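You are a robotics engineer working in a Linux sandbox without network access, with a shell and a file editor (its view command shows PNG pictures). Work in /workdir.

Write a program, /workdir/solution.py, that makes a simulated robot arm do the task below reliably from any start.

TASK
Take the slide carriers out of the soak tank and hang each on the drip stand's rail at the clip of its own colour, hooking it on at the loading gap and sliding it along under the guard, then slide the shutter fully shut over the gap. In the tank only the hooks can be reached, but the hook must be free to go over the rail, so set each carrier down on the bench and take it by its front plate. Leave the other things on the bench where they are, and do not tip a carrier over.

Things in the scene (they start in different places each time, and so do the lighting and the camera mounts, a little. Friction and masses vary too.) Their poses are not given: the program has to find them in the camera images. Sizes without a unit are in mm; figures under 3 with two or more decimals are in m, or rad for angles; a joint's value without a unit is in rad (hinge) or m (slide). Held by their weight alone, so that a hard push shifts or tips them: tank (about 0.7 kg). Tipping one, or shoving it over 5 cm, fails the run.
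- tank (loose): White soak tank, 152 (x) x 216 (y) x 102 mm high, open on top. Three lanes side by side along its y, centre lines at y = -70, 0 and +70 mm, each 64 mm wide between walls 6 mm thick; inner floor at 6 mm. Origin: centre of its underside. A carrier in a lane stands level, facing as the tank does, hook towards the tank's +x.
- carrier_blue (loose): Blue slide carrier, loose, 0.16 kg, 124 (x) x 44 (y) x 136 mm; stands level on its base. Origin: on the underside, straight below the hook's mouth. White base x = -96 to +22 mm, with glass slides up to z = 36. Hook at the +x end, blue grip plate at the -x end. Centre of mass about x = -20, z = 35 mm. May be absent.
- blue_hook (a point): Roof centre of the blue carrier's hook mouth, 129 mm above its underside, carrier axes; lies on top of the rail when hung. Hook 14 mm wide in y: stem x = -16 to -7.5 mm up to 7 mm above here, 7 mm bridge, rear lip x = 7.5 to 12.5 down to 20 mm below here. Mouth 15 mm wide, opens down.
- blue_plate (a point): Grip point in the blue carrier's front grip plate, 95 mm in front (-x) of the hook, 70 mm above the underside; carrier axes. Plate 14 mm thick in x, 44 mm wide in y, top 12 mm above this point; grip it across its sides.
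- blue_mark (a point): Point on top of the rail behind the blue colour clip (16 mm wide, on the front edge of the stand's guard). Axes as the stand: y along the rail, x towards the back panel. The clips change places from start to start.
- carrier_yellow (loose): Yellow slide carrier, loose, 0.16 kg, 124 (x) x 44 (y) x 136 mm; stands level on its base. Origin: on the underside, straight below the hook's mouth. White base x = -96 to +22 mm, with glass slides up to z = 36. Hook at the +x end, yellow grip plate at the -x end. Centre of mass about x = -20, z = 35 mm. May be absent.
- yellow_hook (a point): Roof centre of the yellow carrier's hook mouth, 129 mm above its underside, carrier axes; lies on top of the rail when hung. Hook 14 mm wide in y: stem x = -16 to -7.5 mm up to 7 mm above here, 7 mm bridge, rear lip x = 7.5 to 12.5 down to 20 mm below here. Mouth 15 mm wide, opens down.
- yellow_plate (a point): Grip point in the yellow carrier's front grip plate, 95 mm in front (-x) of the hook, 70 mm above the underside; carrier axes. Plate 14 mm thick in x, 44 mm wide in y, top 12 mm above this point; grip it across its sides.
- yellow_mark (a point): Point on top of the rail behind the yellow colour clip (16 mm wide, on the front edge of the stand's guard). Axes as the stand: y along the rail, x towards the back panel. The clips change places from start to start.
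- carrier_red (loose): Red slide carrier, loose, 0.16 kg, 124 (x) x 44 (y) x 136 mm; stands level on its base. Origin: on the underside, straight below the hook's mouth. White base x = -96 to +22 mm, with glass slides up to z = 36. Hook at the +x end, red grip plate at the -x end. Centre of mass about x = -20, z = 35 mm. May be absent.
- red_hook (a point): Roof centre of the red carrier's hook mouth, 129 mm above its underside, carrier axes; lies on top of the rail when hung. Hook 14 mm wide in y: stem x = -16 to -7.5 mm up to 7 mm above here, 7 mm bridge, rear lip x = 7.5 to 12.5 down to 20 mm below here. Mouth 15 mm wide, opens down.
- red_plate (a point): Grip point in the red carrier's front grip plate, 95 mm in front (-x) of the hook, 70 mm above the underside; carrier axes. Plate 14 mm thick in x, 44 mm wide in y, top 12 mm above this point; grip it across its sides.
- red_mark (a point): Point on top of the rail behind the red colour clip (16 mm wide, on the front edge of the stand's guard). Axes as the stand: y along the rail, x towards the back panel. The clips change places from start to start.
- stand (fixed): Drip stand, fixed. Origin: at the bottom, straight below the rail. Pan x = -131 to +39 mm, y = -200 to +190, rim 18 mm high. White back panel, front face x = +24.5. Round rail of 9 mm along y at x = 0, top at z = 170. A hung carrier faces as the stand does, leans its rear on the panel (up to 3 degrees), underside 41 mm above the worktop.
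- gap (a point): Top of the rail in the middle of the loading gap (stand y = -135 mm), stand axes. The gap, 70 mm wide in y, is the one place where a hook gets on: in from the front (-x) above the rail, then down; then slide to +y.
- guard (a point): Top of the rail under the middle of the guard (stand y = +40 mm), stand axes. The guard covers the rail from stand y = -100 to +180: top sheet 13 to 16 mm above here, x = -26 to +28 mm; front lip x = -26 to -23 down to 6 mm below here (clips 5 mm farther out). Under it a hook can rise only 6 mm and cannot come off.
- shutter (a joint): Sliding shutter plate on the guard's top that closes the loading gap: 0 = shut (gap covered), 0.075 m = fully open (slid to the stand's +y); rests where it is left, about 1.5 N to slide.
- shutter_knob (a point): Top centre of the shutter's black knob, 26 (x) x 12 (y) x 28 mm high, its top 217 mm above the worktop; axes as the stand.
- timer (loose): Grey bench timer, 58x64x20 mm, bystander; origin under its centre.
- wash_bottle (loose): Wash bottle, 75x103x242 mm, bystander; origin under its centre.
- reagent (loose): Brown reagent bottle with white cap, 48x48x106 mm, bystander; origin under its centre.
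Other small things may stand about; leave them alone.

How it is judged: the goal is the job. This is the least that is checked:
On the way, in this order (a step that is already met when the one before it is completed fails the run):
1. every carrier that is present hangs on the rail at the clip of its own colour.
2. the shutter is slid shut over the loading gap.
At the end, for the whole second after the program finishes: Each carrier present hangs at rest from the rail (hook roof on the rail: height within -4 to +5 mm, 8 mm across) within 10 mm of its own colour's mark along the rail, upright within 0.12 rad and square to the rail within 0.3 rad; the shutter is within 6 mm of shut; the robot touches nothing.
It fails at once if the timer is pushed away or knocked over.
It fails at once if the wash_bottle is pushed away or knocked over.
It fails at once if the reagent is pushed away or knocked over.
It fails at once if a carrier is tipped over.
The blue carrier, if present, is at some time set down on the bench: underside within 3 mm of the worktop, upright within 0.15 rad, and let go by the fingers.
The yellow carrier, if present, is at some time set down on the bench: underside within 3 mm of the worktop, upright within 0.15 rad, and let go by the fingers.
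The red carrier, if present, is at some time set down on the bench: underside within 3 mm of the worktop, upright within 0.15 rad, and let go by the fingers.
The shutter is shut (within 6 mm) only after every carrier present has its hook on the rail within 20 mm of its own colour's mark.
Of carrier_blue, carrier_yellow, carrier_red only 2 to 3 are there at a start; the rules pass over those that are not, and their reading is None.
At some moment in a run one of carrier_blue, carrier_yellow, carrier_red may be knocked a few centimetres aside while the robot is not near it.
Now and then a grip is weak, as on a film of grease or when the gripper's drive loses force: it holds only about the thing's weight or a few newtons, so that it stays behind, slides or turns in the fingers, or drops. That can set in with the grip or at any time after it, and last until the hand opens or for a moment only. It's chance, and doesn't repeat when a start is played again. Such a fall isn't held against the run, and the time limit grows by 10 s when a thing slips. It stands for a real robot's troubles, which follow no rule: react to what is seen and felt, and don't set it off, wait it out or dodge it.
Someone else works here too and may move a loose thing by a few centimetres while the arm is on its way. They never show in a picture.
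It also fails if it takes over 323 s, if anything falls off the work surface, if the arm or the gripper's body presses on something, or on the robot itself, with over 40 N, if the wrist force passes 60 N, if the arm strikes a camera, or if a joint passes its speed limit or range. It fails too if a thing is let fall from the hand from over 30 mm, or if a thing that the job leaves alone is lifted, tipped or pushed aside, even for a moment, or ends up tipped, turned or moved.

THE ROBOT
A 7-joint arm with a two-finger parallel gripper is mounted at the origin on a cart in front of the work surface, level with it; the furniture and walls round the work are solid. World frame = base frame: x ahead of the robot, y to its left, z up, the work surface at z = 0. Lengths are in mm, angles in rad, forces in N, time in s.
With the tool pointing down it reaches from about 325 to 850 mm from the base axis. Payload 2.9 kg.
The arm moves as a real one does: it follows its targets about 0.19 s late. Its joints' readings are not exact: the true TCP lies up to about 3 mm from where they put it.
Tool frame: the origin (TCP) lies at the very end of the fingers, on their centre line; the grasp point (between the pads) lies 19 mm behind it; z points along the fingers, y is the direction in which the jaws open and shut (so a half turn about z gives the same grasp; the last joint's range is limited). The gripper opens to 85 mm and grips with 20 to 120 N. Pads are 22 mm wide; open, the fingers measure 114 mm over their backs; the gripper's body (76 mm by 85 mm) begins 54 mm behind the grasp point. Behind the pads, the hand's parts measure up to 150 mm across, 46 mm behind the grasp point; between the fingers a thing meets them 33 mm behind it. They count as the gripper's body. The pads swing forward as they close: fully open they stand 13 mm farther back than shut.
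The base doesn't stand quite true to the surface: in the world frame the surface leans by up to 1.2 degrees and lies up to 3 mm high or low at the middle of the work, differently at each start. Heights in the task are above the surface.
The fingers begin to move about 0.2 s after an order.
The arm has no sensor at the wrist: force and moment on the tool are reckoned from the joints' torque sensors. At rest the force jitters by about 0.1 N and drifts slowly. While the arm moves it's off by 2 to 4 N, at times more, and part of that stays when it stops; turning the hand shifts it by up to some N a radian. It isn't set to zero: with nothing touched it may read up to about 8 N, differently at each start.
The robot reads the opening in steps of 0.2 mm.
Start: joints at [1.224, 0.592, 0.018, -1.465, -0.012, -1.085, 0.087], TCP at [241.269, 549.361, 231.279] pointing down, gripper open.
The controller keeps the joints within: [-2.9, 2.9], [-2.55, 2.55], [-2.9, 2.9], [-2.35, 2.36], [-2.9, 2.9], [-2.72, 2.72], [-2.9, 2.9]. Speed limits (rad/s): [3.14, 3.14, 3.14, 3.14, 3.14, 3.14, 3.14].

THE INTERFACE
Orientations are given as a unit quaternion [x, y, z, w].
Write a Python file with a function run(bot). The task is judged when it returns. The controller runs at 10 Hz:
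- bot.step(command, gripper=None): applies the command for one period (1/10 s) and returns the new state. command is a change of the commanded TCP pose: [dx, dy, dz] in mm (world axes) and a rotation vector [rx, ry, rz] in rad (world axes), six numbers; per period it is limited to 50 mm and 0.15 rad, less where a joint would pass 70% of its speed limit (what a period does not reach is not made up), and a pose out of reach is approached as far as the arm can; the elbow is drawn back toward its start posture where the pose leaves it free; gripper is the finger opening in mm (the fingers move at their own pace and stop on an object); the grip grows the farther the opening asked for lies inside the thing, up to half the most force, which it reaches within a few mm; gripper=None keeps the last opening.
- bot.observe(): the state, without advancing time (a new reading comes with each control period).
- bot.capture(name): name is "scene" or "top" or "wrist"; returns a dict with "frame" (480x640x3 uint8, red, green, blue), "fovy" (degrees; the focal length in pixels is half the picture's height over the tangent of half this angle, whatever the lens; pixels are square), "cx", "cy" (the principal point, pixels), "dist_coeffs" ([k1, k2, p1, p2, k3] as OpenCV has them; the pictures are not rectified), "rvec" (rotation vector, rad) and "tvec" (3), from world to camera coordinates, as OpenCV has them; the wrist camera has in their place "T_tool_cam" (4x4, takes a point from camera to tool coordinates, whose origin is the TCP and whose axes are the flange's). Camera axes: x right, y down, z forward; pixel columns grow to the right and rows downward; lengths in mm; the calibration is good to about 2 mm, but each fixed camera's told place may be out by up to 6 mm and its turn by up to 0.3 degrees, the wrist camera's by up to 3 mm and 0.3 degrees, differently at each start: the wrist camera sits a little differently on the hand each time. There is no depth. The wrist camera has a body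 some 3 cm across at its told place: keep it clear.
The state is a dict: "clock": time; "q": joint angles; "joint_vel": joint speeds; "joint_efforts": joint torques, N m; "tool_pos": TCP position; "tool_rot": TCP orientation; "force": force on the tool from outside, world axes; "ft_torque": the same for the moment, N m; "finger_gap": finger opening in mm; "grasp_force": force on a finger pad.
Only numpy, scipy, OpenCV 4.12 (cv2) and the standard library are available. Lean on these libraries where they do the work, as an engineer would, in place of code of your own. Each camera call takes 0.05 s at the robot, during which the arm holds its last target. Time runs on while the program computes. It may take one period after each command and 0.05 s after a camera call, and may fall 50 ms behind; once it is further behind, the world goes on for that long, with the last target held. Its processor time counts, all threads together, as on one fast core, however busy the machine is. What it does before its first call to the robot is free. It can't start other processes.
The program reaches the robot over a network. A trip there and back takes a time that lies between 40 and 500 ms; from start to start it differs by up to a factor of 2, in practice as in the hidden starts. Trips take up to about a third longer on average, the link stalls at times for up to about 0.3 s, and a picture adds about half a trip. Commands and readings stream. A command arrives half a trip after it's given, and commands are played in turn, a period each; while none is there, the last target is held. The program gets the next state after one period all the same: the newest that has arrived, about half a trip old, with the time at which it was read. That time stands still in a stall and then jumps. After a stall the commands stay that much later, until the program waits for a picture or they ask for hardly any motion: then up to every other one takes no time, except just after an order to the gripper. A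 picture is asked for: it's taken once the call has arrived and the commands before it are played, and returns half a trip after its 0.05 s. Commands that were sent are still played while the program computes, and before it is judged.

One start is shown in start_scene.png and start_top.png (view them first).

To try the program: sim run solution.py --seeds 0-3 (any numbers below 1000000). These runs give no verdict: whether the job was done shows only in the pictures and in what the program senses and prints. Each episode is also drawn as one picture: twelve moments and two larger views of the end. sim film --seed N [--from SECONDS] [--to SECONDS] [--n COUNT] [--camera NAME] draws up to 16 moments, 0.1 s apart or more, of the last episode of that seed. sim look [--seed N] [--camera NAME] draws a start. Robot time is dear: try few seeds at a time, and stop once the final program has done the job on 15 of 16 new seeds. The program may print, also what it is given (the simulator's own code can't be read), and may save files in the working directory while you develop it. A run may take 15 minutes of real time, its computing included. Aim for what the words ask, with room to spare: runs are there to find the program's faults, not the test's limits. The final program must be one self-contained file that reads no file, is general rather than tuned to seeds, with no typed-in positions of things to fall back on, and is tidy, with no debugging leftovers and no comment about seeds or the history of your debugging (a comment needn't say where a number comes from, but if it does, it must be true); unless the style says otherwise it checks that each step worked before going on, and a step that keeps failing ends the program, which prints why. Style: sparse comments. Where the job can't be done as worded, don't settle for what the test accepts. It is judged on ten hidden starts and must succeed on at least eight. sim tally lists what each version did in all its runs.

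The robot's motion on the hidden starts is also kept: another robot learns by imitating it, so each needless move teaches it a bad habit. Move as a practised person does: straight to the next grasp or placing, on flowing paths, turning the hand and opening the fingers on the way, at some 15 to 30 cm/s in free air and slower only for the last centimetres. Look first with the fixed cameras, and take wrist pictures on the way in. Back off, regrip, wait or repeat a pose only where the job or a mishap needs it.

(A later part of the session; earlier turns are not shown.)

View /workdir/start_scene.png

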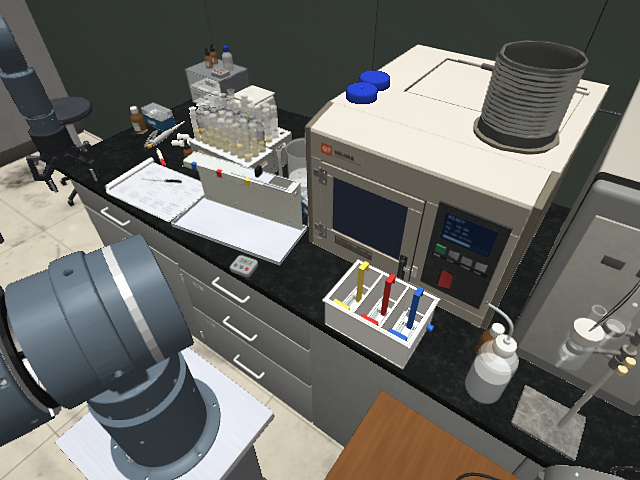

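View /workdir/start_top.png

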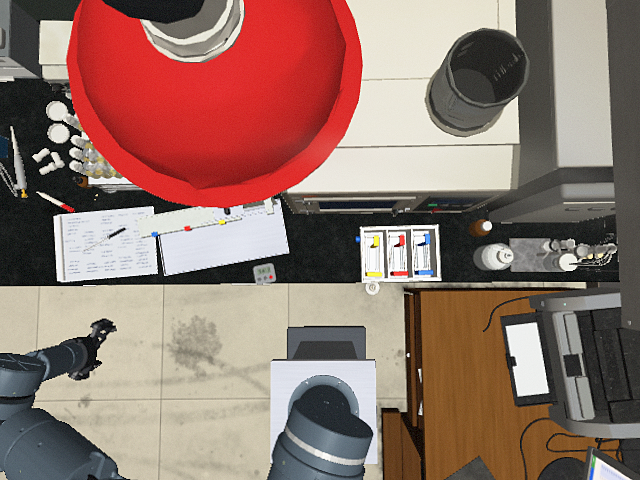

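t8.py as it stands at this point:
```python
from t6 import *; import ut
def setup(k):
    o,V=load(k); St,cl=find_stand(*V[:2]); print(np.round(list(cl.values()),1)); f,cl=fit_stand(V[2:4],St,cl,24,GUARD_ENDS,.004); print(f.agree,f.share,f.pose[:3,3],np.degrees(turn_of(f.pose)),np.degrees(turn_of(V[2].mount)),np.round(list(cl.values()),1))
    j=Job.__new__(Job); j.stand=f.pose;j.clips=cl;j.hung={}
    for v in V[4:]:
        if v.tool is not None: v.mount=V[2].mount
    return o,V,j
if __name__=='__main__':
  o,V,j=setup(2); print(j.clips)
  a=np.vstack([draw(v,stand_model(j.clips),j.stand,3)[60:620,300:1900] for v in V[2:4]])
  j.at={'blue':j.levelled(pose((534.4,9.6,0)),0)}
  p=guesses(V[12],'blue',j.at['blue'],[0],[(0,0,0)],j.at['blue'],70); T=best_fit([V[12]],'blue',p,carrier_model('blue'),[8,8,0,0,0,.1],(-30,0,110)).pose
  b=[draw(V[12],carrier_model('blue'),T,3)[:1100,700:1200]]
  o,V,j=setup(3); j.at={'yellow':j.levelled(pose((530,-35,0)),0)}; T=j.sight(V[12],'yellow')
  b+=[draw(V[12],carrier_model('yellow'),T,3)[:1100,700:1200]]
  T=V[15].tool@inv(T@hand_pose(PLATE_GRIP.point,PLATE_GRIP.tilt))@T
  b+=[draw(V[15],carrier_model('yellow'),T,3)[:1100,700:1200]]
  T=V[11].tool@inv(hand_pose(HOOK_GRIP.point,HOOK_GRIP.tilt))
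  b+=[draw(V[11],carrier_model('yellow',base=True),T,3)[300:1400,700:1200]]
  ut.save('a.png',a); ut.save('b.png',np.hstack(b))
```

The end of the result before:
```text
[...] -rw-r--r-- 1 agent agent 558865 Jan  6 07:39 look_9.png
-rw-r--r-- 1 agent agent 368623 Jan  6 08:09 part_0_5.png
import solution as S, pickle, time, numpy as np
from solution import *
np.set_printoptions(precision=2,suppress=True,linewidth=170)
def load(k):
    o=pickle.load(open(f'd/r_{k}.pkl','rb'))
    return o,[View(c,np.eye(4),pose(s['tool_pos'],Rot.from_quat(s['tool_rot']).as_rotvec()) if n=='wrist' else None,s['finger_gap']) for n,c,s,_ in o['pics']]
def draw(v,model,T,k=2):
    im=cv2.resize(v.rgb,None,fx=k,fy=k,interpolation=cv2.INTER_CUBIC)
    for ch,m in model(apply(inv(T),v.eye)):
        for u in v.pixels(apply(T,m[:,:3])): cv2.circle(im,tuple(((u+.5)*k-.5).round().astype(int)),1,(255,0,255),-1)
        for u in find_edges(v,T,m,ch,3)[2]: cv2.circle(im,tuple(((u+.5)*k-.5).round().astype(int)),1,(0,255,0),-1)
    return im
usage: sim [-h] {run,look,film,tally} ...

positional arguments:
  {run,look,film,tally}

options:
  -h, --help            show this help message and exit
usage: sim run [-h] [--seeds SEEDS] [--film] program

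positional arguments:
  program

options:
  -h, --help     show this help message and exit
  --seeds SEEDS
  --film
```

```bash
cd /workdir && cat > t12.py <<'E'
from t8 import *
o,V,j=setup(7)
for n,c,s,_ in o['pics']:
    if n=='wrist': print(np.array(c['T_tool_cam'])); cam=np.array(c['T_tool_cam'])[:3,3]; break
g=[(round(s['clock'],1),gr,round(s['finger_gap'],1),round(s['grasp_force'],1)) for c,gr,s in o['log'] if gr is not None and s['finger_gap']<20][:30]; print(g)
for pt,t in (((-25,0,76),.78),((-25,0,76),.72),((-52,0,106),.62),((-80,0,140),.44)):
    T=hand_pose(pt,t); print(pt,t,'cam',apply(T,cam),'tip',T[:3,3])
    for nm,p in (('lip',(-31,0,123)),('cliptop',(-31,0,148)),('knob',(-10,0,176)),('plate',(-88,0,82)),('plate2',(-102,0,82))): print('  ',nm,apply(inv(T),p), np.linalg.norm(apply(T,cam)-p).round())
    for org,yaw in (((560,305),5),((560,305),20),((585,330),12)):
        st=pose((*org,0),(0,0,np.radians(yaw)))
        print('   reach',[round(np.linalg.norm(apply(hung_at(st,y)@T,(0,0,-359))-SHOULDER)) for y in (-135,-90,-50,42)])
E
python3 t12.py
```

```text
[ 44.3 -56.1 139.8]
796 0.9590361445783132 [577.33 323.23   5.5 ] [0.27 0.78 7.86] [-0.01  0.09  0.15] [ 45.3 -55.2 140.9]
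[[   0.     -0.97   -0.26   65.23]
 [   1.      0.     -0.      9.56]
 [   0.     -0.26    0.97 -143.36]
 [   0.      0.      0.      1.  ]]
[(10.4, 0, 15.7, 0.2), (10.5, 0, 12.9, 59.7), (15.3, 62, 12.7, 62.5), (15.4, 62, 12.7, 62.5), (15.5, 62, 12.7, 62.5), (15.6, 62, 12.7, 62.5), (47.4, 0, 12.9, 62.1), (51.6, 62, 12.9, 59.6), (51.7, 62, 12.9, 59.6), (51.8, 62, 12.9, 59.6), (68.8, 0, 12.9, 58.4), (73.6, 62, 12.9, 58.5), (73.7, 62, 12.9, 58.5), (73.8, 62, 12.9, 58.5), (73.9, 62, 17.5, 0.0)]
(-25, 0, 76) 0.78 cam [-66.08  -9.56 210.29] tip [-11.64  -0.    62.49]
   lip [ 28.79   0.   -56.63] 95.0
   cliptop [ 46.37   0.   -74.41] 72.0
   knob [ 80.99   0.   -79.54] 66.0
   plate [-40.57   0.   -67.57] 130.0
   plate2 [-50.52   0.   -77.42] 134.0
   reach [338, 357, 377, 434]
   reach [364, 362, 365, 387]
   reach [378, 389, 402, 445]
(-25, 0, 76) 0.72 cam [-57.96  -9.56 212.51] tip [-12.47  -0.    61.72]
   lip [ 26.48   0.   -58.29] 94.0
   cliptop [ 42.96   0.   -77.09] 71.0
   knob [ 77.22   0.   -84.29] 61.0
   plate [-43.41   0.   -65.05] 134.0
   plate2 [-53.93   0.   -74.28] 138.0
   reach [351, 369, 389, 444]
   reach [379, 376, 379, 401]
   reach [392, 402, 415, 457]
(-52, 0, 106) 0.62 cam [-71.16  -9.56 245.12] tip [-40.96  -0.    90.54]
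   lip [ 26.97   0.   -20.63] 129.0
   cliptop [ 41.49   0.   -40.98] 106.0
   knob [ 74.86   0.   -51.57] 93.0
   plate [-43.24   0.   -20.38] 164.0
   plate2 [-54.64   0.   -28.52] 166.0
   reach [353, 371, 390, 445]
   reach [380, 378, 380, 402]
   reach [393, 403, 416, 458]
(-80, 0, 140) 0.44 cam [-73.95  -9.56 280.3 ] tip [-71.91  -0.   122.81]
   lip [37.09 -0.   17.25] 163.0
   cliptop [47.74 -0.   -5.37] 139.0
   knob [ 78.67   0.   -21.76] 123.0
   plate [-31.94  -0.    30.07] 199.0
   plate2 [-44.61  -0.    24.1 ] 201.0
   reach [388, 404, 422, 474]
   reach [415, 413, 416, 435]
   reach [428, 438, 449, 488]
```

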